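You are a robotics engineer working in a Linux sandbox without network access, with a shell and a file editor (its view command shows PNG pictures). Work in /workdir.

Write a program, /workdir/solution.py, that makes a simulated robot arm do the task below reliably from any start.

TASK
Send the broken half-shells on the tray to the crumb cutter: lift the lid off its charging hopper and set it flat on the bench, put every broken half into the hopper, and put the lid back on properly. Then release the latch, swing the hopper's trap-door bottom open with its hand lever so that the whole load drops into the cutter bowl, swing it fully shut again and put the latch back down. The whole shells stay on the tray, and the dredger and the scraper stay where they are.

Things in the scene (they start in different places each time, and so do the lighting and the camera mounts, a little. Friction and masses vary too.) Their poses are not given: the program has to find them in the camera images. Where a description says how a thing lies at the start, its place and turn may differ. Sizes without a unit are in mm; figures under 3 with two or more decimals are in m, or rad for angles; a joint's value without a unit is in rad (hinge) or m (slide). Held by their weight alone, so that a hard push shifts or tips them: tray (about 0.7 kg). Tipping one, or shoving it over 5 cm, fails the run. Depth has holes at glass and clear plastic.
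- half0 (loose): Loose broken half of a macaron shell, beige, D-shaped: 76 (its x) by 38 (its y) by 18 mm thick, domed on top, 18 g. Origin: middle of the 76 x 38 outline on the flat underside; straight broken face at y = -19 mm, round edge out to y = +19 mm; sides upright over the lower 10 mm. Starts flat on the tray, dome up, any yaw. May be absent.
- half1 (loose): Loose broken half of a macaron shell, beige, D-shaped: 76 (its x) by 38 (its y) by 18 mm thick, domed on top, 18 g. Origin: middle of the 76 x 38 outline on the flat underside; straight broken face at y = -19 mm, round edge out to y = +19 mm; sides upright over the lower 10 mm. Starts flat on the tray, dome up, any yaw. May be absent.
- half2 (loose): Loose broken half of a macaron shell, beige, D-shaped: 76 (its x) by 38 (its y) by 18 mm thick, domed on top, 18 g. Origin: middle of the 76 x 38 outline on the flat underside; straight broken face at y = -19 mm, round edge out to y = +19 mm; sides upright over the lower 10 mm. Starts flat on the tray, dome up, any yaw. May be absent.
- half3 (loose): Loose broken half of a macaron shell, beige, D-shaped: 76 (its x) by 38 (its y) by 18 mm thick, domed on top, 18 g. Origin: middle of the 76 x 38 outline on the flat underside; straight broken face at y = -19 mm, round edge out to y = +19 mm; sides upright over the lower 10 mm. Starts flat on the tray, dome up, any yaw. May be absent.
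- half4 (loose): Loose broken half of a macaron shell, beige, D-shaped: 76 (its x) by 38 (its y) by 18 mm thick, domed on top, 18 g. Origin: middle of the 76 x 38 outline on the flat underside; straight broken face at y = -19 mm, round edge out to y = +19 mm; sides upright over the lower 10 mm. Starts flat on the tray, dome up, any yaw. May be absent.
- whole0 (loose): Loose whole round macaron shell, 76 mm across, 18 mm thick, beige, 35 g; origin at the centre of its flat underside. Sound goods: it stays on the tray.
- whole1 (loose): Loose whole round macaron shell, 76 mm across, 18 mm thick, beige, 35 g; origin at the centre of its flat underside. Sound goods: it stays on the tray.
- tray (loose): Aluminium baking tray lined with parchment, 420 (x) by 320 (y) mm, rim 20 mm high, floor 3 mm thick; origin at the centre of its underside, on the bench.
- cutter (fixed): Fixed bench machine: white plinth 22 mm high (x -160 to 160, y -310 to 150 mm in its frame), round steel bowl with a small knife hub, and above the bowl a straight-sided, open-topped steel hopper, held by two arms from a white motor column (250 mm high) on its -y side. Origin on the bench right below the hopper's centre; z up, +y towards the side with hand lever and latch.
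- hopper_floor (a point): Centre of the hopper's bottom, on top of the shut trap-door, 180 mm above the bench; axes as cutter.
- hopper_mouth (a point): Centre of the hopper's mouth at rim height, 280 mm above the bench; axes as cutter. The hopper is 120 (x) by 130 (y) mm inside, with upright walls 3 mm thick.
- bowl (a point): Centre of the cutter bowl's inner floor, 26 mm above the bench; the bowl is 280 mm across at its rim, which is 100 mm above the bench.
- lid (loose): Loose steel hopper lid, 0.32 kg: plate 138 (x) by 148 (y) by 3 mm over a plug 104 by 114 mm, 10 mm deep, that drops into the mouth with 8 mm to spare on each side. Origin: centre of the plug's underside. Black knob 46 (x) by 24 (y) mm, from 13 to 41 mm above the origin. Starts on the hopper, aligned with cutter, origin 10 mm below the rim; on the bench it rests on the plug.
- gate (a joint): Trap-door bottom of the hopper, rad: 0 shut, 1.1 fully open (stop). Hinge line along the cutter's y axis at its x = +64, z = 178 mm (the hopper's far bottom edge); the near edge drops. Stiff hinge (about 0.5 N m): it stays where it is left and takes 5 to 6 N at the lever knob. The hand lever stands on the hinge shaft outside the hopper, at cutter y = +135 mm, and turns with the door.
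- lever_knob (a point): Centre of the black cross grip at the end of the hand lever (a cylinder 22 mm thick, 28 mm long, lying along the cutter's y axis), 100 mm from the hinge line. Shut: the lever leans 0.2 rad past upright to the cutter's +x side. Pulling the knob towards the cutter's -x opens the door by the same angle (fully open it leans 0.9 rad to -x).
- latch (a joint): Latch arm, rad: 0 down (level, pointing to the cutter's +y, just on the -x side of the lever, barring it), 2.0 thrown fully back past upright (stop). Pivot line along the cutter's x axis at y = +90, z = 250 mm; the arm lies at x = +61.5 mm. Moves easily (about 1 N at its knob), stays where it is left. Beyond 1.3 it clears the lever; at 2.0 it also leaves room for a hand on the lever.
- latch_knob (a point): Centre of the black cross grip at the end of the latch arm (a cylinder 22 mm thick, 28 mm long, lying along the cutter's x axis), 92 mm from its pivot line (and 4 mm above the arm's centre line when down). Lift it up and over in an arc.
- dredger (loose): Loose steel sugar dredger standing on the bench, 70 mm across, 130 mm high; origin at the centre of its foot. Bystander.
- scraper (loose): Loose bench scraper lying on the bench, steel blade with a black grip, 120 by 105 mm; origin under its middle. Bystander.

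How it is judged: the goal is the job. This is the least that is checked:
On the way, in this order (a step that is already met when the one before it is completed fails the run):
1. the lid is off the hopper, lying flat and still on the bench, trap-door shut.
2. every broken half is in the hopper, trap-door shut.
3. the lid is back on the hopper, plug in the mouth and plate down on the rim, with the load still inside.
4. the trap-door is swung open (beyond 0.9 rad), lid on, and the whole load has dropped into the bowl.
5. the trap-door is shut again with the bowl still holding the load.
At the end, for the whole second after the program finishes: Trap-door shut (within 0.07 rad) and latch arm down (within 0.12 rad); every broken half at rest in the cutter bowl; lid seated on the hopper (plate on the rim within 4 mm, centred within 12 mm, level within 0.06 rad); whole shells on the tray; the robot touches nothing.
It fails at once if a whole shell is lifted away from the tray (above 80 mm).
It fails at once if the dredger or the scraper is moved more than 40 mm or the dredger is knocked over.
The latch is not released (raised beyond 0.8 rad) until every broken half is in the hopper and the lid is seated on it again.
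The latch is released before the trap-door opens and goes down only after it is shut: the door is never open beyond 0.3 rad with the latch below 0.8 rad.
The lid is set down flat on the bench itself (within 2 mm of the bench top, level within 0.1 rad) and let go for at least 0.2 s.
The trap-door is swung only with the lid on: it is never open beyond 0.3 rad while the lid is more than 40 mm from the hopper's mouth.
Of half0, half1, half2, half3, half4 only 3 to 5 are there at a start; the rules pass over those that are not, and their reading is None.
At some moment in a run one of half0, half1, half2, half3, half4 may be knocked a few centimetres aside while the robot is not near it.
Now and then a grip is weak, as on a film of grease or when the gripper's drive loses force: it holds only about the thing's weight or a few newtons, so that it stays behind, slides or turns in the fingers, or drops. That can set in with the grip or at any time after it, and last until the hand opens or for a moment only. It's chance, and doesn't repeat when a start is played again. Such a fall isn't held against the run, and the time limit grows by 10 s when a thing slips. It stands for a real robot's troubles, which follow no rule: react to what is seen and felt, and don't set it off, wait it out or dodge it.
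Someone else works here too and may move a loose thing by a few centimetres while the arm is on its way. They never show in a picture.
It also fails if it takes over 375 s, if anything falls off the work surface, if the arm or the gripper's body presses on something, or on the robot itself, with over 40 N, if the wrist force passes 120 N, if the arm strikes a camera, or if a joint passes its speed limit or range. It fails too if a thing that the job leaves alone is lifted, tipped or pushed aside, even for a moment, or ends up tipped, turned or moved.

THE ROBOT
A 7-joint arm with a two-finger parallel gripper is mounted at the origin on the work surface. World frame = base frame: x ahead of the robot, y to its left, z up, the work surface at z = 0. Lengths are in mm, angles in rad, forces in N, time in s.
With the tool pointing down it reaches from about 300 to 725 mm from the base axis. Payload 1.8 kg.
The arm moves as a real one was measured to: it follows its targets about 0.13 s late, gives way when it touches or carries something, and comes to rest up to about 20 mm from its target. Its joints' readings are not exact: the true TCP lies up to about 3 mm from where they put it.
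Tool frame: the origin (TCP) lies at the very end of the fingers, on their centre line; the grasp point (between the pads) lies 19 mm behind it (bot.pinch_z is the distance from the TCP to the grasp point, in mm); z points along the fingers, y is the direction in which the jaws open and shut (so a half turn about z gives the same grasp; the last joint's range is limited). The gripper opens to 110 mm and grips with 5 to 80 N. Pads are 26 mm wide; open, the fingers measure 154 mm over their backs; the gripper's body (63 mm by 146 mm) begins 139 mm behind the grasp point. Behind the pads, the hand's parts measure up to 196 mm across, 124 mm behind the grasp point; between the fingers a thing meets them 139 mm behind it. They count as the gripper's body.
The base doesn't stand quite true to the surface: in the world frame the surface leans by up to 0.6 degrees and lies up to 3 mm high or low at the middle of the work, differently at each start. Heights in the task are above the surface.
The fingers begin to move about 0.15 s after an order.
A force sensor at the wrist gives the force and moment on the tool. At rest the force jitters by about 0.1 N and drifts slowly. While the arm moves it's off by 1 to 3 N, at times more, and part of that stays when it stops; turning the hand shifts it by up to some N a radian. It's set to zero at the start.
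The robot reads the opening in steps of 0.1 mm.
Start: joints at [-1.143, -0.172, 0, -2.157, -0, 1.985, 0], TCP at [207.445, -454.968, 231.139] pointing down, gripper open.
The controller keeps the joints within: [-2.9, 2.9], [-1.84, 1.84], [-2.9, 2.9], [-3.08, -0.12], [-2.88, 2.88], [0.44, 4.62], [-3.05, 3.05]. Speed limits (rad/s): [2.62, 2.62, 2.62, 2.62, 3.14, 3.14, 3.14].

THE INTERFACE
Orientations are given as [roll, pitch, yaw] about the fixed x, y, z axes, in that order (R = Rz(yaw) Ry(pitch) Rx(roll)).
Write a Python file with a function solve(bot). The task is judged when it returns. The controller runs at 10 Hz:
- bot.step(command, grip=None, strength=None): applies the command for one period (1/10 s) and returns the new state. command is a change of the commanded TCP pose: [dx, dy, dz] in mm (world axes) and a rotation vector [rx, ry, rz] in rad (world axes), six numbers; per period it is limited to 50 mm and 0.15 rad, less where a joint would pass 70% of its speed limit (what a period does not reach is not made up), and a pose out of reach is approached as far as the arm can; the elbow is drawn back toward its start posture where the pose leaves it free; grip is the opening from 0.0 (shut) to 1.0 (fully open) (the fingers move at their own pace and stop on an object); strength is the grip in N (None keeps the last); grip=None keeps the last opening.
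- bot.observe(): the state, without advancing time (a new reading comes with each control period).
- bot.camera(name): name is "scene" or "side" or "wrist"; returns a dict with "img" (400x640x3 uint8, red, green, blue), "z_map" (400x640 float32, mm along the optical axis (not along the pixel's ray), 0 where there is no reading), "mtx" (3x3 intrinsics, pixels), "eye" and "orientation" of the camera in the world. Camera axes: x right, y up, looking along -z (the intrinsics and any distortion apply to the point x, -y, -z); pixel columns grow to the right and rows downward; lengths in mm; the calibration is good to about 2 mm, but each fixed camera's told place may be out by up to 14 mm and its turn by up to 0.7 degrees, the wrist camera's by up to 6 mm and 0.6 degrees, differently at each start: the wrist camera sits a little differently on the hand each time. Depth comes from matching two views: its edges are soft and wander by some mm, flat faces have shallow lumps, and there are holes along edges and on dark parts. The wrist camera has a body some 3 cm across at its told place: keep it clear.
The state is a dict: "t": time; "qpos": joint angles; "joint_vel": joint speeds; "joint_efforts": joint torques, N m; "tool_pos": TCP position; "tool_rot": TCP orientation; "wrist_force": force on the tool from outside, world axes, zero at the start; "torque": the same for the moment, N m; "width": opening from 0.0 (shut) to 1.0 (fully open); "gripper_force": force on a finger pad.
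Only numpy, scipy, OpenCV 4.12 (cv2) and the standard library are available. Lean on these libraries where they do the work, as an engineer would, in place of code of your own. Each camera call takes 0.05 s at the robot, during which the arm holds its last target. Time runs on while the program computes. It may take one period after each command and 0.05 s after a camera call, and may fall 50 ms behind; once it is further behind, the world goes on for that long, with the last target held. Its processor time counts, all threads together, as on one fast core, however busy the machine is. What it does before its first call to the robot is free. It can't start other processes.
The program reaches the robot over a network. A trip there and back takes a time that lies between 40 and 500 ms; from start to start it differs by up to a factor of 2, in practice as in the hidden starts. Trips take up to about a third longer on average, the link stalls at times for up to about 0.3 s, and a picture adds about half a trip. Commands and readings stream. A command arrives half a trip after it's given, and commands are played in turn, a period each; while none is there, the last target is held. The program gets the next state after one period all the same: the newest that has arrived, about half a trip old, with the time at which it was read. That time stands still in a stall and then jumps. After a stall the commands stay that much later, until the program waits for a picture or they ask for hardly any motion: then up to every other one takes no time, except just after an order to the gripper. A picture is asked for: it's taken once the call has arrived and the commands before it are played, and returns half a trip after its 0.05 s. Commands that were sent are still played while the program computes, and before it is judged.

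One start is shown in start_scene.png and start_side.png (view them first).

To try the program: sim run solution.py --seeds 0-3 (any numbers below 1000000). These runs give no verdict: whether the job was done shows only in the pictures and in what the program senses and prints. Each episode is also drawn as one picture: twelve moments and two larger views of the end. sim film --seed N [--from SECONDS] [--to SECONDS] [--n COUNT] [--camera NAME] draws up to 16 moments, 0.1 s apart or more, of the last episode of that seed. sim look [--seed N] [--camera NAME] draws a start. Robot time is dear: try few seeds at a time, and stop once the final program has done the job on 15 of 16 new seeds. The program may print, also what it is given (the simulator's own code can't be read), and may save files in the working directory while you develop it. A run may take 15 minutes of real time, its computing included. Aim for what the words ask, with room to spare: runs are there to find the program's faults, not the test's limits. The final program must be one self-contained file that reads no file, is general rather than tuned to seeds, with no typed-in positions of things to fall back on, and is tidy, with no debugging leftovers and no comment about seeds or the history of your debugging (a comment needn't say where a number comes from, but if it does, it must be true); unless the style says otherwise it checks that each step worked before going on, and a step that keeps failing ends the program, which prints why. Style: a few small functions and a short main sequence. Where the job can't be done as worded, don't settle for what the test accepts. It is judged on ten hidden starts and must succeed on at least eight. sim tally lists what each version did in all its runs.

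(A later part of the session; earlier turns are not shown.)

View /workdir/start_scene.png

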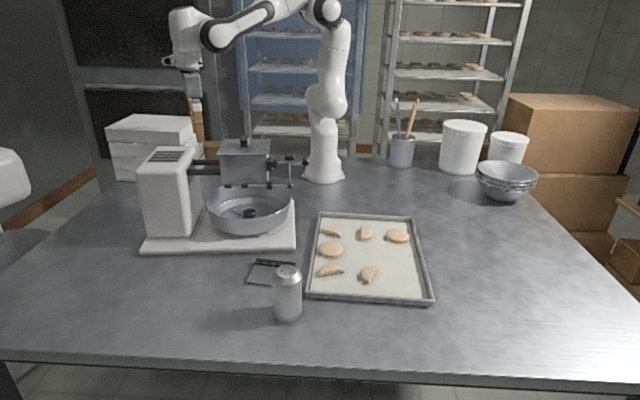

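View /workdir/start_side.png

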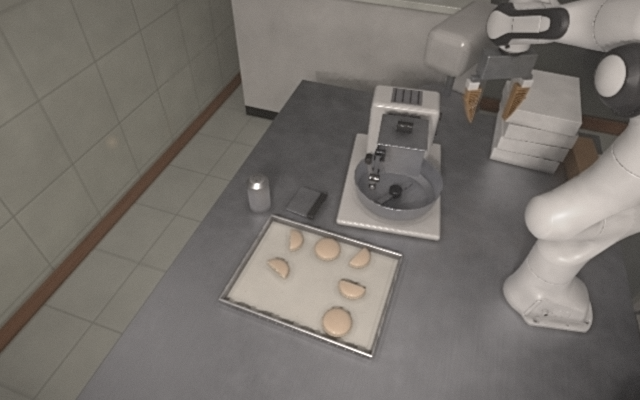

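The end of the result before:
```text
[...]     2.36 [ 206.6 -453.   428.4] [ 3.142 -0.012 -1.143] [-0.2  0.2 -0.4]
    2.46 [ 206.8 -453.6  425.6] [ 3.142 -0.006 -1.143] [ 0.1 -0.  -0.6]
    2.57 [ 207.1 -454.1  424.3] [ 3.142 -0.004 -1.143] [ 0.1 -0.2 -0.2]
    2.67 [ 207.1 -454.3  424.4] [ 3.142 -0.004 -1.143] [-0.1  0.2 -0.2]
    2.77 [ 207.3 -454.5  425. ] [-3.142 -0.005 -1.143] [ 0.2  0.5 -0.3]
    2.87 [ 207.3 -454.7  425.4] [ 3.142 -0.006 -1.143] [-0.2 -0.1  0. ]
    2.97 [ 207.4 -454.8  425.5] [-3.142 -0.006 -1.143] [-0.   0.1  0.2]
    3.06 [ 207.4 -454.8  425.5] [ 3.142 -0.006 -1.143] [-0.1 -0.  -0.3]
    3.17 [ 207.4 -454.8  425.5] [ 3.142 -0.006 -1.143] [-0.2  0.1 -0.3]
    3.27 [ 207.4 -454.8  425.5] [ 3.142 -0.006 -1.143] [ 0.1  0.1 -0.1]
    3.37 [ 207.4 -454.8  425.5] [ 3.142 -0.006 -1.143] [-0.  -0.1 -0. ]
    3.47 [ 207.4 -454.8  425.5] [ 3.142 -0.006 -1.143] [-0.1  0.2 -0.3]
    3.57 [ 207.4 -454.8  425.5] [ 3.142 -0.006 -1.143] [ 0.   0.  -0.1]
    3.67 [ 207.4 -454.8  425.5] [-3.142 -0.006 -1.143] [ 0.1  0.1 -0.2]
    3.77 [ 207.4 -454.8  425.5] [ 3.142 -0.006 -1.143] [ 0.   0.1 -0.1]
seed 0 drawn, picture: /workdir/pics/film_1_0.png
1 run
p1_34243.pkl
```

```bash
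cd /workdir; cat > v.py <<'E'
import numpy as np, cv2, pickle
from scipy.spatial.transform import Rotation as Rot
def cloud(c):
    z=c['z_map'];K=c['mtx'];v,u=np.mgrid[:z.shape[0],:z.shape[1]]
    p=np.stack([(u-K[0,2])/K[0,0]*z,-(v-K[1,2])/K[1,1]*z,-z],-1)
    return p@Rot.from_euler('xyz',c['orientation']).as_matrix().T+c['eye'], z>0
def top(c,x=(-100,1000),y=(-800,700),res=2,zr=(-20,330)):
    P,ok=cloud(c);P=P[ok];C=c['img'][ok][:,::-1];m=P[:,2]<zr[1];P=P[m];C=C[m];o=np.argsort(P[:,2]);P=P[o];C=C[o]
    H,W=int((x[1]-x[0])/res),int((y[1]-y[0])/res)
    r=((x[1]-P[:,0])/res).astype(int);q=((y[1]-P[:,1])/res).astype(int);m=(r>=0)&(r<H)&(q>=0)&(q<W)
    a=np.zeros((H,W,3),np.uint8);b=a.copy();a[r[m],q[m]]=C[m]
    b[r[m],q[m]]=cv2.applyColorMap(np.clip((P[m,2]-zr[0])/(zr[1]-zr[0])*255,0,255).astype(np.uint8)[:,None],cv2.COLORMAP_TURBO)[:,0]
    return np.hstack([a,b])
def hz(c,zr=(-20,330)):
    P,ok=cloud(c);b=cv2.applyColorMap(np.clip((P[...,2]-zr[0])/(zr[1]-zr[0])*255,0,255).astype(np.uint8),cv2.COLORMAP_TURBO);b[~ok]=0
    return np.hstack([c['img'][...,::-1],b])
E
python3 -c "
from v import *
D=pickle.load(open('d/p1_34243.pkl','rb'))
cv2.imwrite('a.png',np.vstack([hz(D[k]) for k in ('scene','side','wrist','wrist2')]))
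cv2.imwrite('b.png',np.vstack([top(D[k]) for k in ('scene','side')]))
"
```

View /workdir/a.png

View /workdir/b.png

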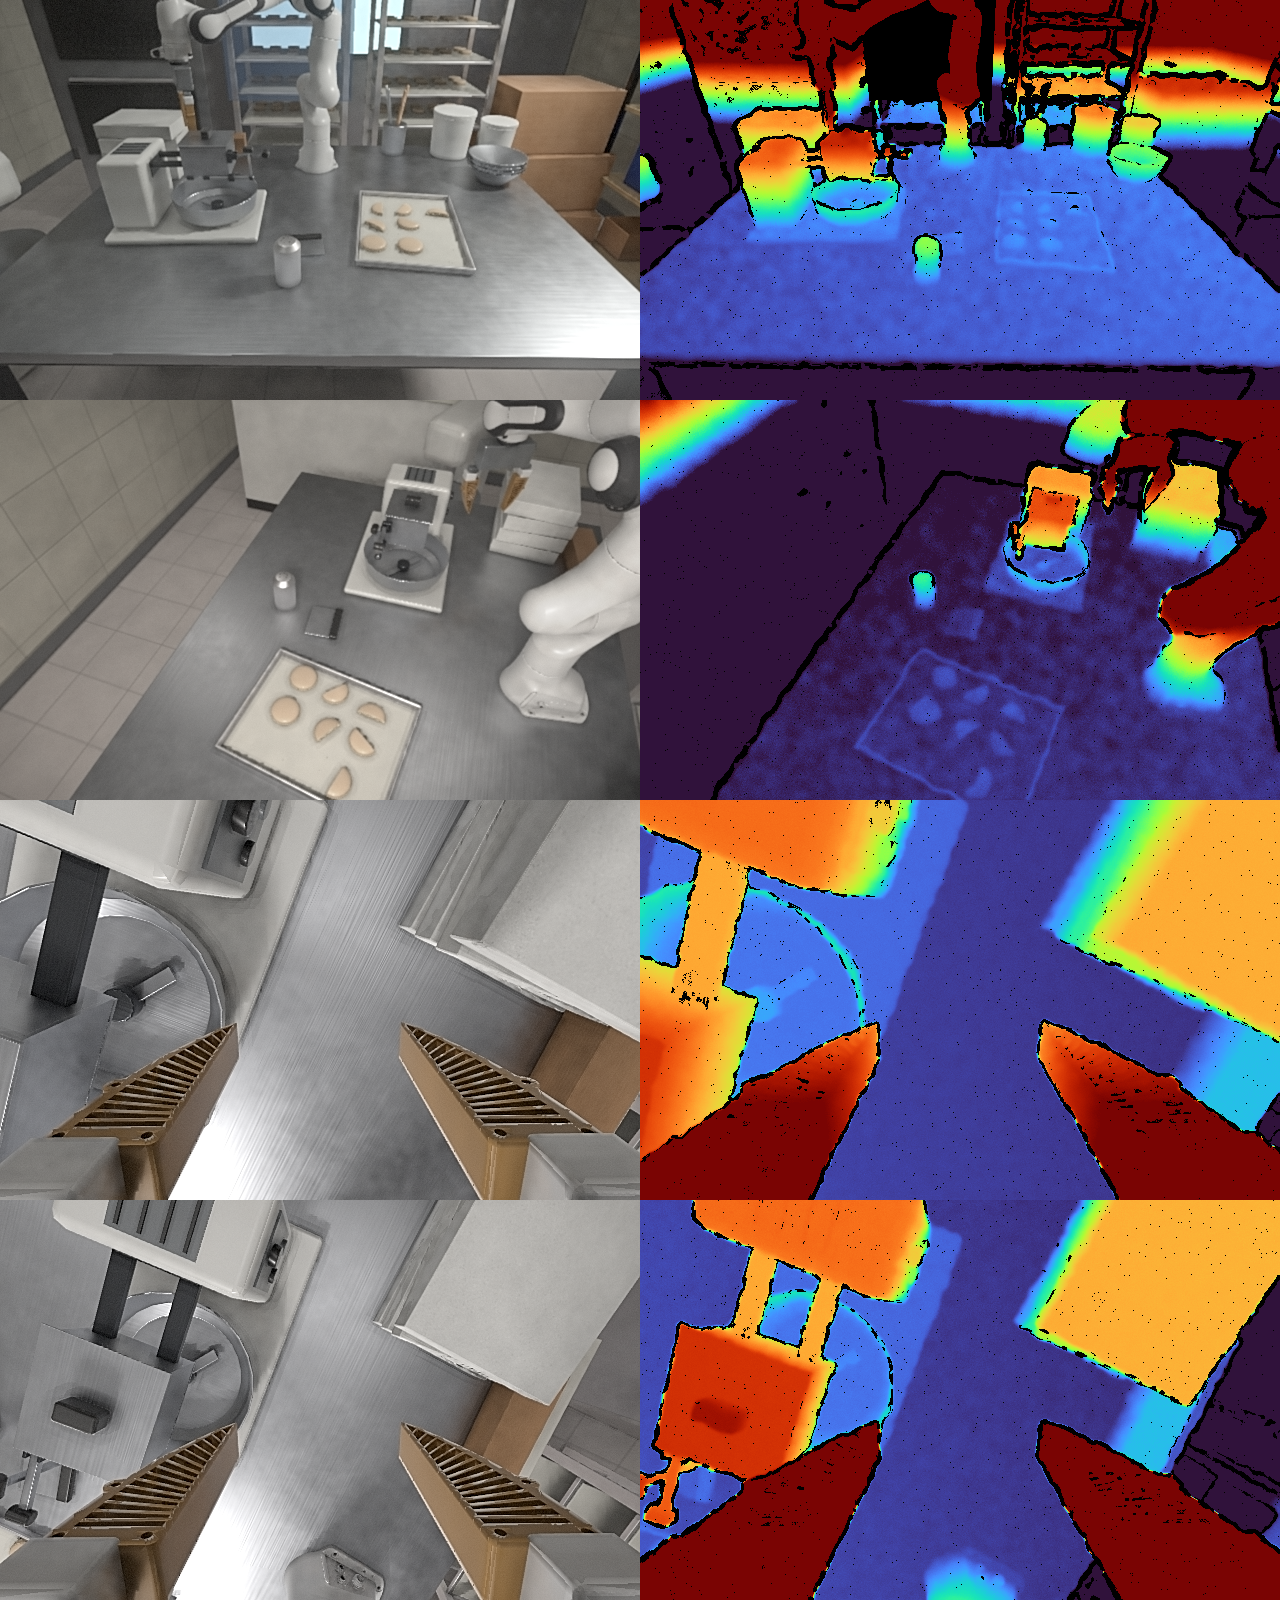

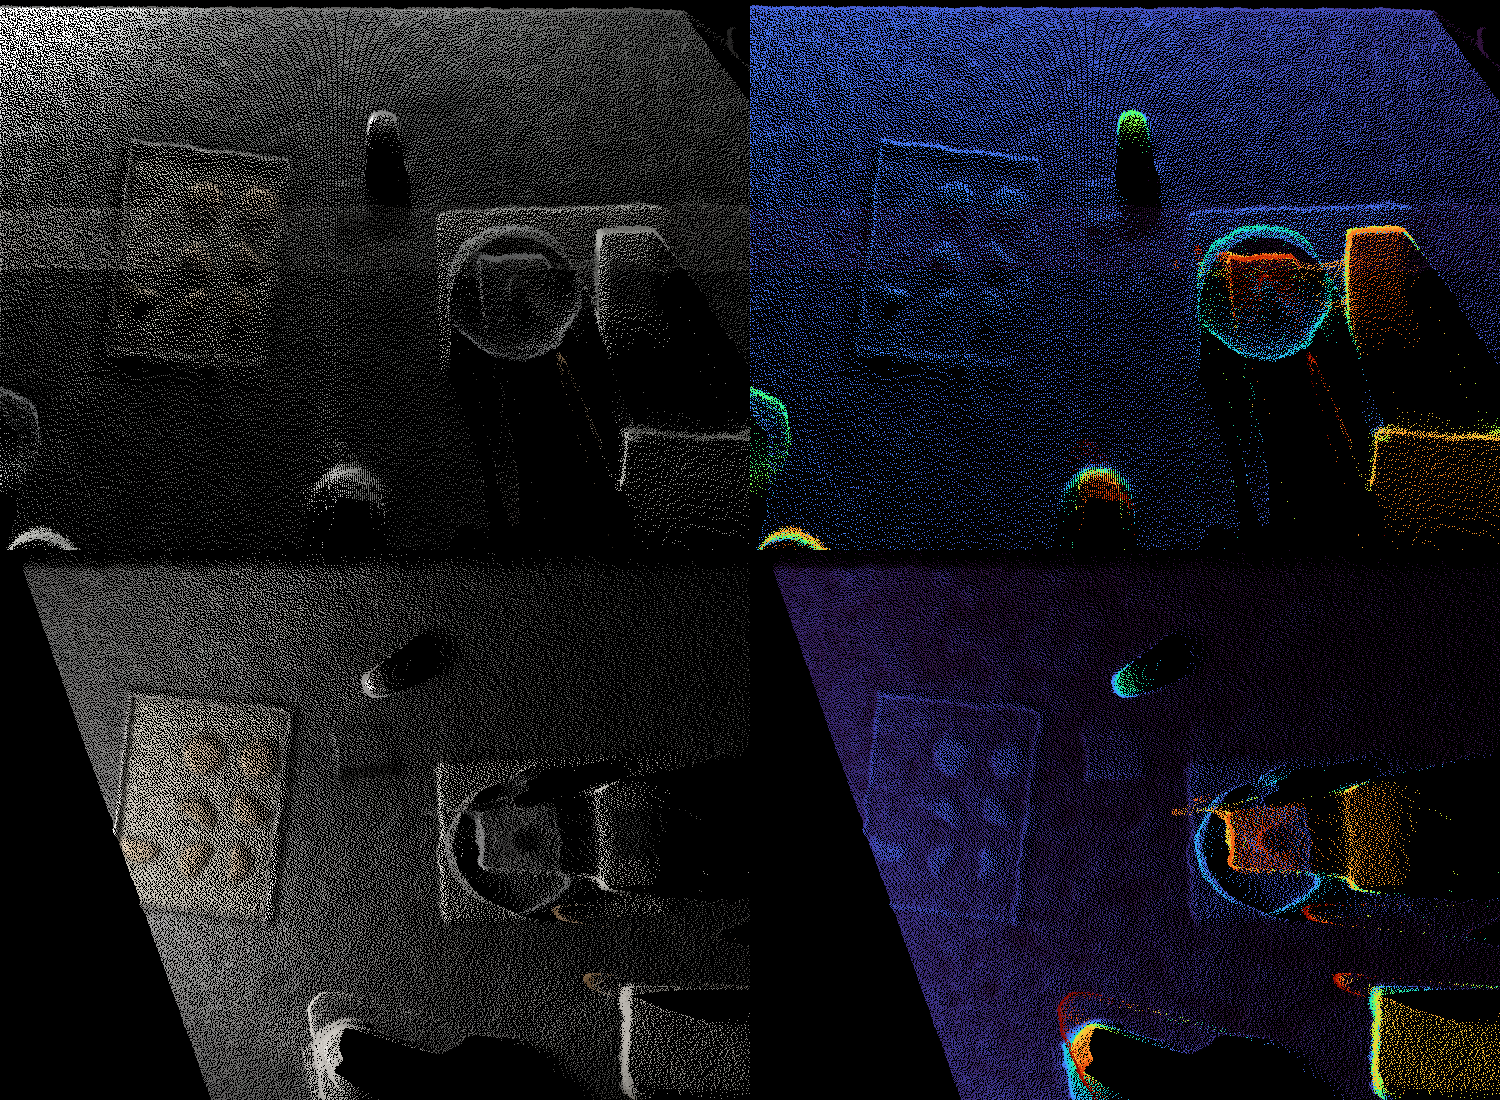

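```bash
cd /workdir; cat > rec.py <<'E'

# ---- development recorder ----
_solve = solve
class _Rec:
    def __init__(s, bot): s.b=bot; s.pinch_z=bot.pinch_z; s.S=[]; s.C=[]; s.MotionError=bot.MotionError
    def observe(s): return s.b.observe()
    def step(s, c, grip=None, strength=None):
        r=s.b.step(c, grip=grip, strength=strength); s.S.append((np.array(c,float),grip,r)); return r
    def camera(s, n):
        c=s.b.camera(n); s.C.append(dict(c,name=n,state=s.b.observe())); return c
def solve(bot):
    import pickle
    r=_Rec(bot)
    try: _solve(r)
    finally:
        fn='d/r_%d.pkl'%int(abs(r.C[0]['eye'][1]*1000)); print('saved',fn, 't=%.1f'%bot.observe()['t'])
        pickle.dump((r.S,r.C),open(fn,'wb'))
E
cat > p2.py <<'E'
import numpy as np
from scipy.spatial.transform import Rotation as Rot
def down(y): return Rot.from_euler('xyz',[np.pi,0,y])
def solve(bot):
    bot.camera('scene');bot.camera('side')
    s=bot.observe(); ref=[s['tool_pos'].copy(),Rot.from_euler('xyz',s['tool_rot'])]
    Z=np.zeros(6)
    def err():
        s=bot.observe(); return np.r_[ref[0]-s['tool_pos'],(ref[1]*Rot.from_euler('xyz',s['tool_rot']).inv()).as_rotvec()]
    def show(tag):
        e=err(); s=bot.observe(); print(tag,'t=%.1f'%s['t'],np.round(e[:3],1),np.round(e[3:],3),np.round(s['wrist_force'],1))
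    def go(p,y,v=250,fix=3,grip=None):
        d=np.r_[np.array(p)-ref[0],(down(y)*ref[1].inv()).as_rotvec()]
        n=int(max(np.linalg.norm(d[:3])/v,np.linalg.norm(d[3:])/0.9)*15)+4
        u=np.linspace(0,1,n+1);u=u*u*(3-2*u)
        for k in np.diff(u): bot.step(d*k,grip=grip)
        ref[0]=np.array(p,float);ref[1]=down(y)
        for i in range(10): bot.step(Z)
        show('go %s'%(p,))
        for j in range(fix):
            e=err()
            for i in range(2): bot.step(e/2)
            for i in range(8): bot.step(Z)
            show('   fix')
    go([207,-455,400],-1.143,fix=0)
    go([420,-330,380],0); bot.camera('wrist')
    go([420,-330,380],np.pi/2,fix=1); bot.camera('wrist')
    go([420,-330,380],-np.pi/2,fix=1); bot.camera('wrist')
    go([450,-200,350],np.pi/2,fix=1); bot.camera('wrist')
    go([480,270,300],0); bot.camera('wrist')
    go([480,270,100],0,grip=0.55); bot.camera('wrist')
    go([350,0,100],0); bot.camera('wrist')
    go([350,0,20],0,v=80); bot.camera('wrist')
    f0=bot.observe()['wrist_force']
    for i in range(60):
        s=bot.step([0,0,-1,0,0,0]); ref[0][2]-=1
        print(ref[0][2],np.round(s['tool_pos'],1),np.round(s['wrist_force']-f0,1))
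        if s['wrist_force'][2]-f0[2]>12: break
    for i in range(8): bot.step(Z)
    show('press')
    go([350,0,60],0,v=80,fix=1,grip=0); bot.camera('wrist')
E
cat p2.py rec.py > dev.py; time sim run dev.py --seeds 0
```

```text
seed 0: ran (66.27 s)
  peaks (forces smoothed over 0.04 s; joint_speed as a share of its limit): {'wrist_N': 16.57, 'joint_speed': 0.37}; upsets: ['half1 knocked at 52.8 s']
  printed:
    go [207, -455, 400] t=2.9 [ 0.  -1.1  4.9] [0.008 0.004 0.   ] [-0.  -0.2 -0.1]
    go [420, -330, 380] t=6.2 [ 5.8 -2.3  4.1] [ 0.004 -0.012  0.011] [-2.4 -0.8  0. ]
       fix t=7.2 [0.4 1.8 0.3] [ 0.007 -0.002 -0.   ] [-2.4 -0.7  0.1]
       fix t=8.2 [0.1 1.7 0. ] [ 0.006 -0.001 -0.001] [-2.2 -0.6  0.1]
       fix t=9.2 [-0.5  0.8 -0. ] [ 0.003  0.002 -0.001] [-2.5 -1.   0. ]
    go [420, -330, 380] t=13.5 [-6.4 -2.1  0.2] [-0.01  -0.01   0.002] [-1.7 -3.9  0. ]
       fix t=14.5 [-3.5  1.7  0.2] [-0.011 -0.01  -0.   ] [-1.8 -3.8  0. ]
    go [420, -330, 380] t=21.4 [-3.5  2.2 -0.8] [-0.009 -0.008 -0.031] [ 0.9 -0.2  0.3]
       fix t=22.4 [-0.2 -0.3 -0.9] [-0.001  0.001  0.   ] [ 1.1 -0.   0. ]
    go [450, -200, 350] t=29.3 [-0.1  1.1 -0.9] [-0.019 -0.034  0.031] [-1.6 -4.   0. ]
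       fix t=30.1 [ 0.8  0.1 -1. ] [-0.004  0.002  0.002] [-2.1 -4.1  0.4]
    go [480, 270, 300] t=34.8 [ 9.3 -1.5  0.1] [ 0.006 -0.014 -0.025] [-2.3 -0.8  0.2]
       fix t=35.8 [2.7 1.  0.2] [ 0.003 -0.009 -0.   ] [-2.4 -0.8  0.2]
       fix t=36.8 [-0.3 -0.2 -0.6] [-0.001 -0.001 -0.   ] [-2.5 -0.9 -0. ]
       fix t=37.8 [-0.4 -0.4 -0.4] [-0. -0. -0.] [-2.2 -0.8  0.2]
    go [480, 270, 100] t=40.7 [-4.8 -2.4 -0.8] [ 0.002 -0.002  0.003] [-2.3 -0.8  0.3]
       fix t=41.7 [-3.4 -1.6  2.3] [ 0.003 -0.002  0.003] [-2.4 -0.8  0. ]
       fix t=42.7 [-2.  -0.4  1.9] [ 0.004 -0.     0.003] [-2.3 -0.8  0.1]
       fix t=43.7 [-0.4  0.8 -0.1] [0.004 0.002 0.003] [-2.3 -0.6  0.1]
    go [350, 0, 100] t=47.2 [-3.2 -0.1 -1.6] [-0.001  0.014  0.015] [-2.3 -0.5  0. ]
       fix t=48.2 [-0.2  4.5 -1.1] [ 0.015  0.007 -0.006] [-2.2 -0.9  0. ]
       fix t=49.2 [ 0.9  0.5 -1.3] [ 0.002  0.004 -0.001] [-2.3 -0.5 -0. ]
       fix t=50.2 [ 0.9 -0.2 -1.7] [-0.001  0.005 -0.   ] [-2.2 -0.9  0.1]
    go [350, 0, 20] t=53.4 [ 6.4 -1.  -4.2] [-0.003 -0.011 -0.001] [-2.1 -0.6  0.2]
       fix t=54.4 [ 1.3 -0.2  0.2] [-0.001  0.001 -0.001] [-2.4 -0.8  0.4]
       fix t=55.4 [1.2 0.  0.2] [ 0.     0.001 -0.   ] [-2.4 -0.7  0.4]
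       fix t=56.4 [ 1.2 -0.1  0.1] [-0.     0.001  0.001] [-2.4 -0.9  0.3]
    19.0 [348.8   0.   19.9] [-0.1  0.1  0.1]
    18.0 [348.8   0.   19.9] [0.  0.3 0.2]
    17.0 [3.489e+02 1.000e-01 1.980e+01] [-0.   0.3 -0. ]
    16.0 [3.492e+02 1.000e-01 1.950e+01] [ 0.1  0.1 -0.1]
    15.0 [3.493e+02 1.000e-01 1.870e+01] [-0.  -0.1  0.1]
    14.0 [3.494e+02 1.000e-01 1.780e+01] [-0.2 -0.  -0.2]
    13.0 [3.495e+02 1.000e-01 1.670e+01] [ 0.3  0.2 -0. ]
    12.0 [3.495e+02 1.000e-01 1.560e+01] [0.4 0.2 0.3]
    11.0 [3.495e+02 1.000e-01 1.450e+01] [-0.5  0.  -0.1]
    10.0 [3.496e+02 1.000e-01 1.350e+01] [-0.1  0.1  0.2]
    9.0 [3.497e+02 1.000e-01 1.260e+01] [ 0.   0.  -0.5]
    8.0 [3.498e+02 1.000e-01 1.160e+01] [ 0.   0.4 -0.4]
    7.0 [3.499e+02 1.000e-01 1.070e+01] [0.1 0.2 0.1]
    6.0 [3.5e+02 2.0e-01 9.7e+00] [-0.1 -0.1  0.3]
    5.0 [3.5e+02 2.0e-01 8.7e+00] [-0.4  0.3  0.2]
    4.0 [3.501e+02 2.000e-01 7.800e+00] [-0.   0.3  0.3]
    3.0 [3.502e+02 2.000e-01 6.800e+00] [ 0.1 -0.   0.1]
    2.0 [3.502e+02 2.000e-01 5.800e+00] [0.  0.3 0.1]
    1.0 [3.503e+02 2.000e-01 4.900e+00] [-0.   0.2 -0.1]
    0.0 [3.504e+02 2.000e-01 3.900e+00] [-0.1  0.2  0.1]
    -1.0 [3.504e+02 2.000e-01 3.000e+00] [ 0.2  0.5 -0.2]
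    -2.0 [3.505e+02 2.000e-01 1.900e+00] [-0.7  0.3  2.1]
    -3.0 [3.506e+02 2.000e-01 1.700e+00] [-1.4  0.2  4.3]
    -4.0 [3.506e+02 2.000e-01 1.800e+00] [-1.6  0.3  4.1]
    -5.0 [3.507e+02 2.000e-01 1.700e+00] [-1.6  0.3  4.1]
    -6.0 [3.507e+02 2.000e-01 1.600e+00] [-2.   0.   5.7]
    -7.0 [3.507e+02 2.000e-01 1.600e+00] [-2.4  0.   6.5]
    -8.0 [3.508e+02 2.000e-01 1.500e+00] [-3.  -0.1  7.6]
    -9.0 [3.508e+02 2.000e-01 1.500e+00] [-3.2 -0.1  8.7]
    -10.0 [3.508e+02 2.000e-01 1.400e+00] [-4.  -0.   9.7]
    -11.0 [3.509e+02 2.000e-01 1.400e+00] [-4.1 -0.1 10.7]
    -12.0 [3.509e+02 2.000e-01 1.300e+00] [-4.6 -0.3 11.9]
    -13.0 [3.509e+02 2.000e-01 1.300e+00] [-4.8 -0.2 12.9]
    press t=60.9 [ -1.   -0.2 -14.2] [-0.002  0.002 -0.001] [-8.2 -1.1 15.2]
    go [350, 0, 60] t=63.6 [-5.6 -0.6  9.7] [-0.004  0.004  0.   ] [-2.1 -0.9  0.1]
       fix t=64.6 [-1.6 -0.6 -1.2] [-0.003 -0.001 -0.001] [-2.3 -0.7  0.4]
    saved d/r_8840.pkl t=64.9
seed 0 drawn, picture: /workdir/pics/film_2_0.png
1 run

real	0m51.589s
user	0m0.034s
sys	0m0.008s
```

```bash
cd /workdir; python3 -c "
from v import *
S,C=pickle.load(open('d/r_8840.pkl','rb'))
cv2.imwrite('a.png',np.vstack([hz(c,(200,330)) for c in C[2:6]]))
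cv2.imwrite('b.png',np.vstack([hz(c,(-10,35)) for c in C[6:]]))
for c in C[2:]:
  s=c['state'];R=Rot.from_euler('xyz',s['tool_rot']);print(R.inv().apply(c['eye']-s['tool_pos']),(R.inv()*Rot.from_euler('xyz',c['orientation'])).as_euler('xyz'))
"
```

View /workdir/a.png

View /workdir/b.png

```text
[  84.92902973    0.81747554 -222.31597133] [2.88715599e+00 9.87553716e-04 1.57020772e+00]
[  84.93753408    0.80693775 -222.33232612] [2.88723984e+00 9.45410196e-04 1.57015230e+00]
[  84.92607179    0.79946109 -222.33465276] [2.88721810e+00 9.54227732e-04 1.57009767e+00]
[  84.9323346     0.80303871 -222.35524482] [2.88724152e+00 9.53905578e-04 1.57020500e+00]
[  84.93825484    0.82455249 -222.34342241] [2.88724547e+00 9.58225795e-04 1.57019011e+00]
[  84.93829391    0.81505715 -222.33359677] [2.88719422e+00 8.81176357e-04 1.57018327e+00]
[  84.93536635    0.78494179 -222.29370843] [2.88718957e+00 8.09379656e-04 1.57016424e+00]
[  84.93078879    0.80443161 -222.32155861] [2.88719897e+00 9.20219661e-04 1.57017541e+00]
[  84.93196424    0.80829052 -222.3383296 ] [2.88723476e+00 9.14435500e-04 1.57014682e+00]
```

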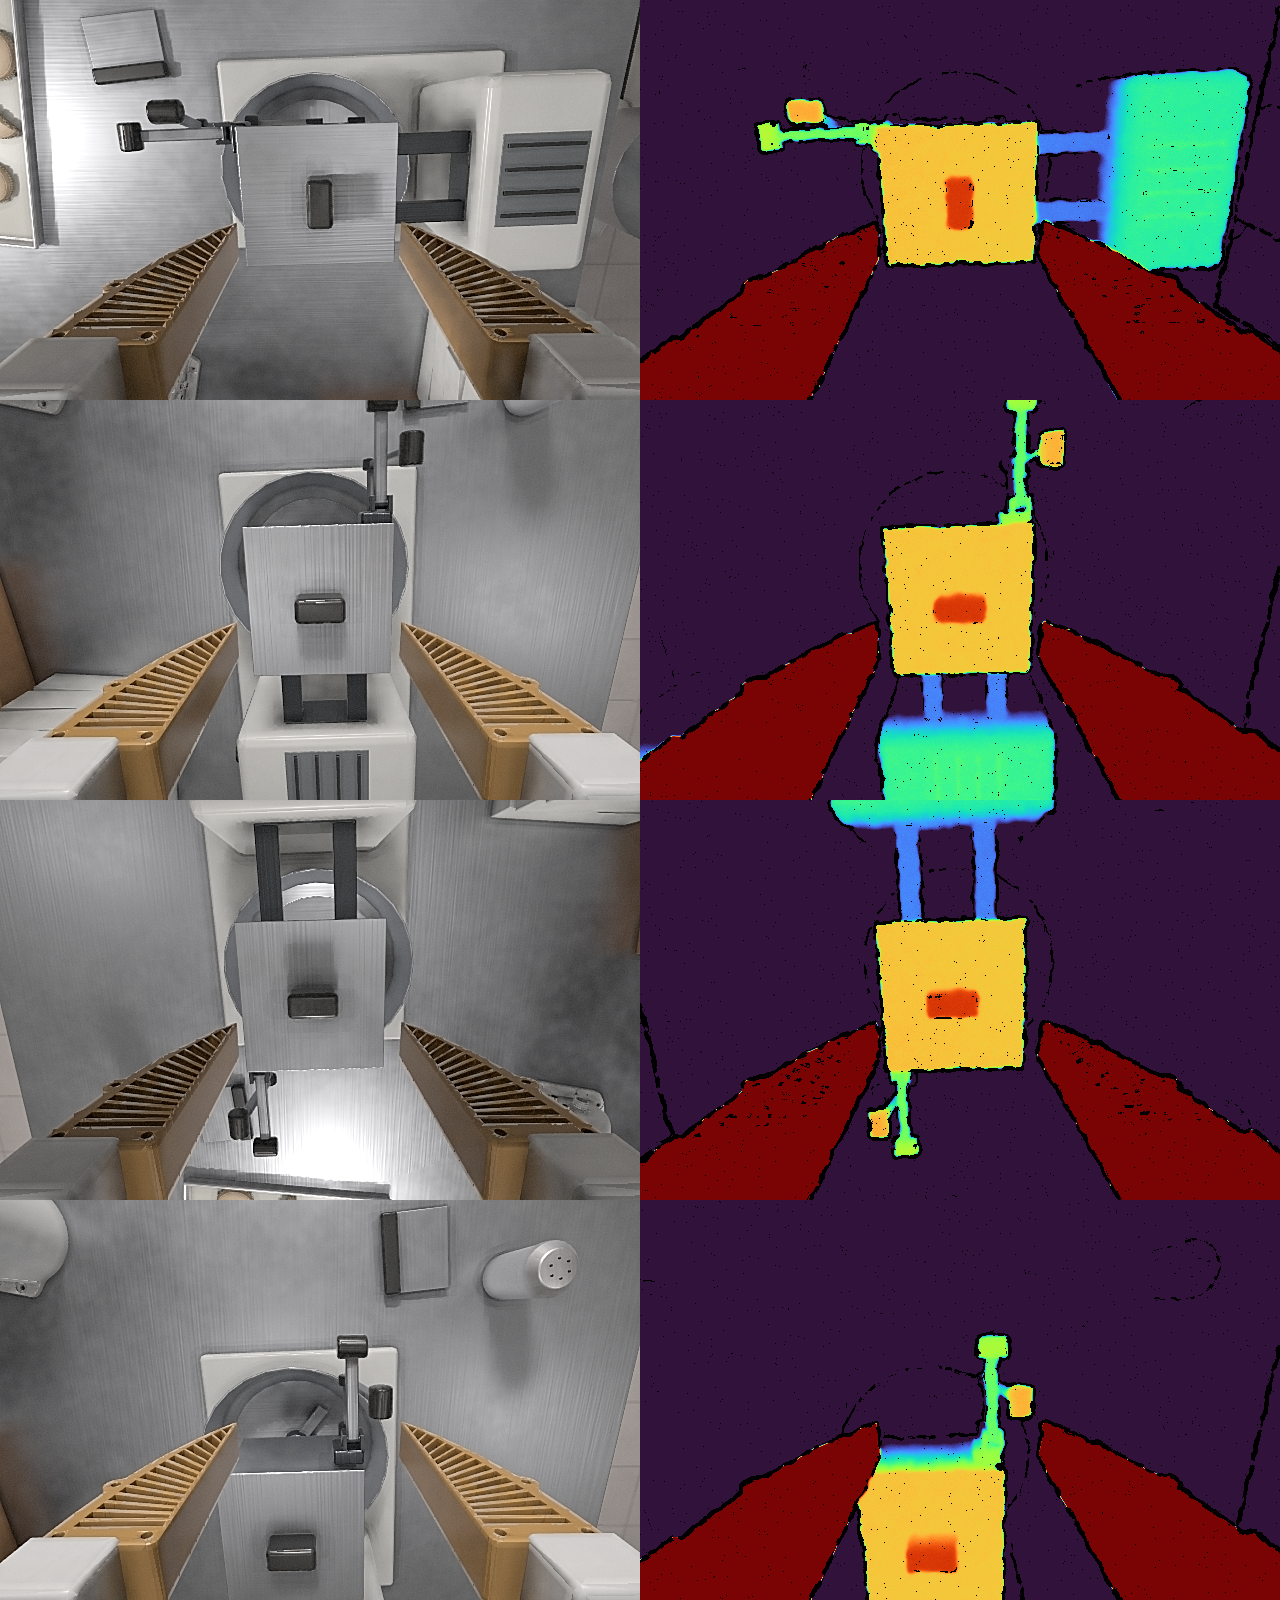

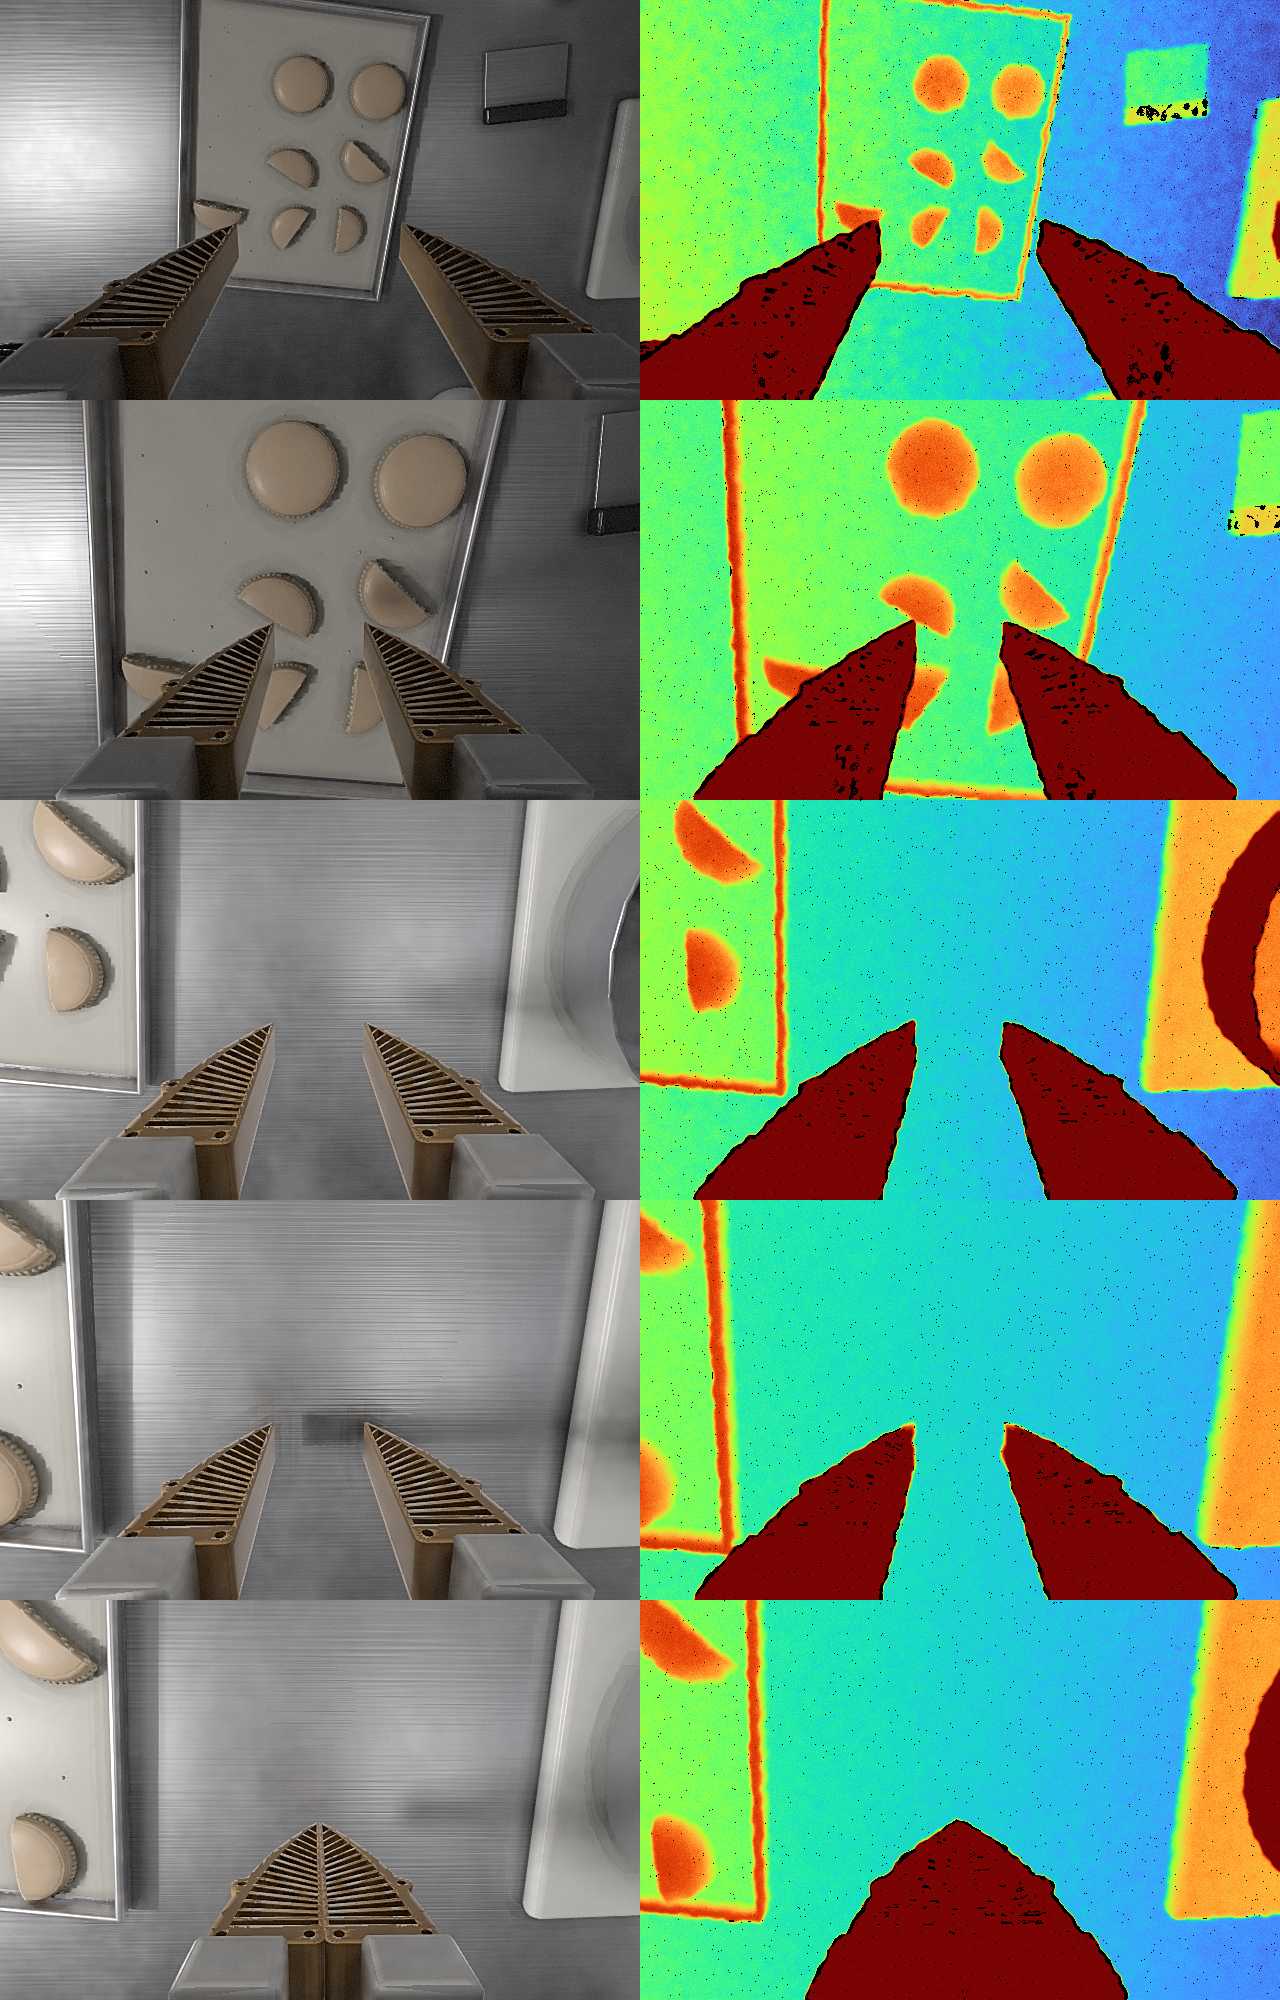

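```bash
cd /workdir; cat > a1.py <<'E'
from v import *
np.set_printoptions(suppress=True,precision=4,linewidth=150)
S,C=pickle.load(open('d/r_8840.pkl','rb'))
def plane(P,t=(12,6,3,2)):
    A=np.c_[P[:,:2]-P[:,:2].mean(0),np.ones(len(P))];k=np.array([0,0,np.median(P[:,2])])
    for x in t:
        m=abs(A@k-P[:,2])<x;k=np.linalg.lstsq(A[m],P[m,2],rcond=None)[0]
    return k,P[:,:2].mean(0),(A@k-P[:,2])[m].std()
for c in C[2:]:
    P,ok=cloud(c);s=c['state'];R=Rot.from_euler('xyz',s['tool_rot']);T=R.inv().apply(P.reshape(-1,3)-s['tool_pos']).reshape(P.shape)
    print(s['tool_pos'],s['tool_rot'][2].round(2),'bench',plane(P[ok&(abs(P[...,2])<16)]))
    m=ok&(abs(P[...,2]-283)<10)&(np.linalg.norm(P[...,:2]-[420,-330],axis=-1)<115)&(T[...,2]>10)
    if m.sum()>3000:
        n,l,st,_=cv2.connectedComponentsWithStats(cv2.morphologyEx(m.astype(np.uint8),cv2.MORPH_CLOSE,np.ones((3,3))));m&=l==1+st[1:,4].argmax()
        print('   lid',plane(P[m]),cv2.minAreaRect(P[m][:,:2].astype('f')))
        k=ok&(P[...,2]>300)&(P[...,2]<325)&(T[...,2]>10);print('   knob',cv2.minAreaRect(P[k][:,:2].astype('f')),np.median(P[k][:,2]))
for c in (C[2],C[7]):
    P,ok=cloud(c);s=c['state'];R=Rot.from_euler('xyz',s['tool_rot']);T=R.inv().apply(P[ok]-s['tool_pos'])
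    print(s['width']*55)
    for z in range(5,-140,-10):
        for sg in (1,-1):
            q=T[(abs(T[:,2]-z)<2)&(T[:,1]*sg>0)&(abs(T[:,1])<110)&(abs(T[:,0])<40)]
            if len(q)>5: print(z,sg,np.percentile(q[:,0],[2,80,98]).round(1),np.percentile(q[:,1],[2,98]).round(1),end=' | ')
        print()
E
python3 a1.py
```

```text
[ 420.5272 -330.7986  380.036 ] 0.0 bench (array([0.0037, 0.0144, 1.7035]), array([ 369.9292, -196.2399]), np.float64(0.963722129947674))
   lid (array([  0.0033,   0.0134, 284.3928]), array([ 426.9897, -333.9396]), np.float64(0.739069547747307)) ((419.8254699707031, -333.22332763671875), (142.91595458984375, 154.2349853515625), 2.576946258544922)
   knob ((357.9496154785156, -298.9986572265625), (134.98785400390625, 332.5761413574219), 28.199071884155273) 311.8388484637773
[ 423.4788 -331.6801  379.7615] 1.57 bench (array([-0.0023,  0.0043, -0.03  ]), array([ 424.1885, -305.6452]), np.float64(0.9591561163674439))
   lid (array([ -0.0017,   0.0042, 284.3112]), array([ 427.2035, -329.8911]), np.float64(0.7450355808702273)) ((426.72601318359375, -336.5589599609375), (141.33839416503906, 153.09323120117188), 1.9278764724731445)
   knob ((395.59259033203125, -413.2623596191406), (560.7060546875, 172.01673889160156), 8.981607437133789) 311.6140843224739
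[ 420.2216 -329.6781  380.6945] -1.57 bench (array([0.0129, 0.0085, 0.07  ]), array([ 401.3677, -276.1759]), np.float64(0.9564413808079125))
   lid (array([  0.0126,   0.0082, 284.3786]), array([ 423.0633, -334.2435]), np.float64(0.7355694230177026)) ((423.1013488769531, -326.313232421875), (141.12890625, 153.1122589111328), 1.7668583393096924)
   knob ((405.8150634765625, -255.131103515625), (170.1551513671875, 475.0848083496094), 77.76899719238281) 311.737190416392
[ 449.0697 -200.0562  350.25  ] 1.57 bench (array([-0.0025,  0.0068,  0.7595]), array([ 447.0786, -185.2199]), np.float64(0.9372363645774556))
   lid (array([ -0.0029,   0.0068, 284.4146]), array([ 428.8414, -326.0305]), np.float64(0.6948110001403205)) ((426.4515686035156, -336.00946044921875), (153.258056640625, 142.9315185546875), 89.965576171875)
   knob ((455.26025390625, -279.24127197265625), (153.14874267578125, 490.9178771972656), 89.86129760742188) 311.249697762124
[480.3513 270.3956 300.3721] 0.0 bench (array([0.0005, 0.0186, 4.2122]), array([458.1879, 273.5369]), np.float64(1.0151308415336513))
[480.3732 269.1592 100.0835] -0.0 bench (array([0.0066, 0.0205, 6.5146]), array([496.474 , 262.2905]), np.float64(1.1672201070962362))
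[349.1501   0.1492 101.8444] 0.0 bench (array([0.0012, 0.0225, 3.9778]), array([359.6383,  30.4195]), np.float64(0.9735006302581912))
[348.7999   0.0463  19.8711] -0.0 bench (array([0.0005, 0.0186, 3.9017]), array([386.5476,   4.0394]), np.float64(0.8012551040619476))
[351.5893   0.6232  61.1815] 0.0 bench (array([0.0012, 0.0194, 3.8243]), array([370.2454,  14.6293]), np.float64(0.8481374802517736))
55.00099547511313
5 1 [-20.5   5.4   6.6] [ 60.3 103.4] | 
-5 1 [-16.9   6.7   8.4] [57.8 96.5] | -5 -1 [-26.9   3.4   8.2] [-84.8 -52.7] | 
-15 1 [-16.9   8.9   9.4] [ 57.2 102.6] | -15 -1 [-24.5   8.9   9.9] [-87.7 -51.7] | 
-25 1 [-11.7   9.3  10.3] [57.8 93.5] | -25 -1 [-20.2   8.7  10.1] [-83.9 -51.7] | 
-35 1 [-16.9   8.8   9.9] [57.7 92. ] | -35 -1 [-14.4   9.5  10.3] [-85.  -52.3] | 
-45 1 [-15.7   9.2  10.3] [57.3 89.5] | -45 -1 [-18.9   9.2  10.2] [-83.1 -51.8] | 
-55 1 [-15.    9.8  10.6] [58.  86.1] | -55 -1 [-12.8   9.1   9.9] [-83.8 -51.2] | 
-65 1 [-13.    9.8  10.7] [57.5 91.9] | -65 -1 [-12.5   9.3  10.1] [-86.1 -51.6] | 
-75 1 [-13.   10.   10.9] [56.9 96. ] | -75 -1 [-13.3   9.5  10.2] [-87.9 -51.7] | 
-85 1 [-12.2  10.3  11.1] [57.4 96.6] | -85 -1 [-13.8   9.5  10.2] [-92.3 -51.5] | 
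-95 1 [-13.2  10.2  11. ] [58.1 94.7] | -95 -1 [-15.1   9.9  10.4] [-87.7 -51.4] | 
-105 1 [-12.7  10.3  10.9] [58.4 95.4] | -105 -1 [-13.1   9.8  10.5] [-89.2 -51.3] | 
-115 1 [-13.4  10.4  11. ] [58.4 97.6] | -115 -1 [-13.6   9.9  10.6] [-91.4 -51.3] | 
-125 1 [-12.1  10.6  12.8] [59.  96.4] | -125 -1 [-11.5   9.8  11.9] [-86.8 -51.7] | 
-135 1 [-1.7 12.5 13.2] [70.4 96.9] | -135 -1 [-2.1 11.9 12.5] [-91.1 -62.9] | 
30.22859728506787
5 1 [-28.    4.5   5. ] [34.3 53.6] | 5 -1 [-24.2   2.1   6.3] [-42.3 -29.4] | 
-5 1 [-26.4   7.6   8.7] [32.6 66.4] | -5 -1 [-22.6   7.8   9.3] [-41.5 -28. ] | 
-15 1 [-17.3   8.9   9.4] [31.8 45.9] | -15 -1 [-16.2   9.    9.7] [-41.7 -27.3] | 
-25 1 [-22.4   9.2   9.6] [32.2 70.8] | -25 -1 [-31.9   9.2  10. ] [-44.  -27.5] | 
-35 1 [-12.6   9.1   9.7] [33.1 59.4] | -35 -1 [-20.7   9.5  10.6] [-51.7 -27.2] | 
-45 1 [-12.3   9.6  10.6] [33.3 70.1] | -45 -1 [-18.4   9.2   9.8] [-56.1 -26.5] | 
-55 1 [-11.8   9.8  11.1] [32.9 65.7] | -55 -1 [-19.2   9.8  10.8] [-63.4 -26.3] | 
-65 1 [-14.4   9.7  10.4] [33.  75.1] | -65 -1 [-20.2   9.8  10.7] [-63.9 -26.9] | 
-75 1 [-13.7  10.   11.2] [33.5 74. ] | -75 -1 [-22.1   9.7  10.5] [-66.4 -27.2] | 
-85 1 [-15.6  10.1  11. ] [33.6 76.9] | -85 -1 [-13.7   9.8  10.4] [-66.9 -26.7] | 
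-95 1 [-16.8  10.4  11. ] [33.5 70.5] | -95 -1 [-15.5  10.   10.5] [-73.3 -26.5] | 
-105 1 [-14.6  10.2  11.1] [33.5 74.3] | -105 -1 [-13.1  10.   10.5] [-70.5 -26.4] | 
-115 1 [-13.5  10.4  11. ] [33.4 74.9] | -115 -1 [-11.2  10.   10.6] [-67.3 -26.1] | 
-125 1 [-11.8  11.   12.7] [34.3 71.9] | -125 -1 [-11.5  10.4  12. ] [-64.5 -26.8] | 
-135 1 [-1.5 12.4 13. ] [45.6 77. ] | -135 -1 [-1.1 12.1 12.7] [-67.3 -38.3] |
```

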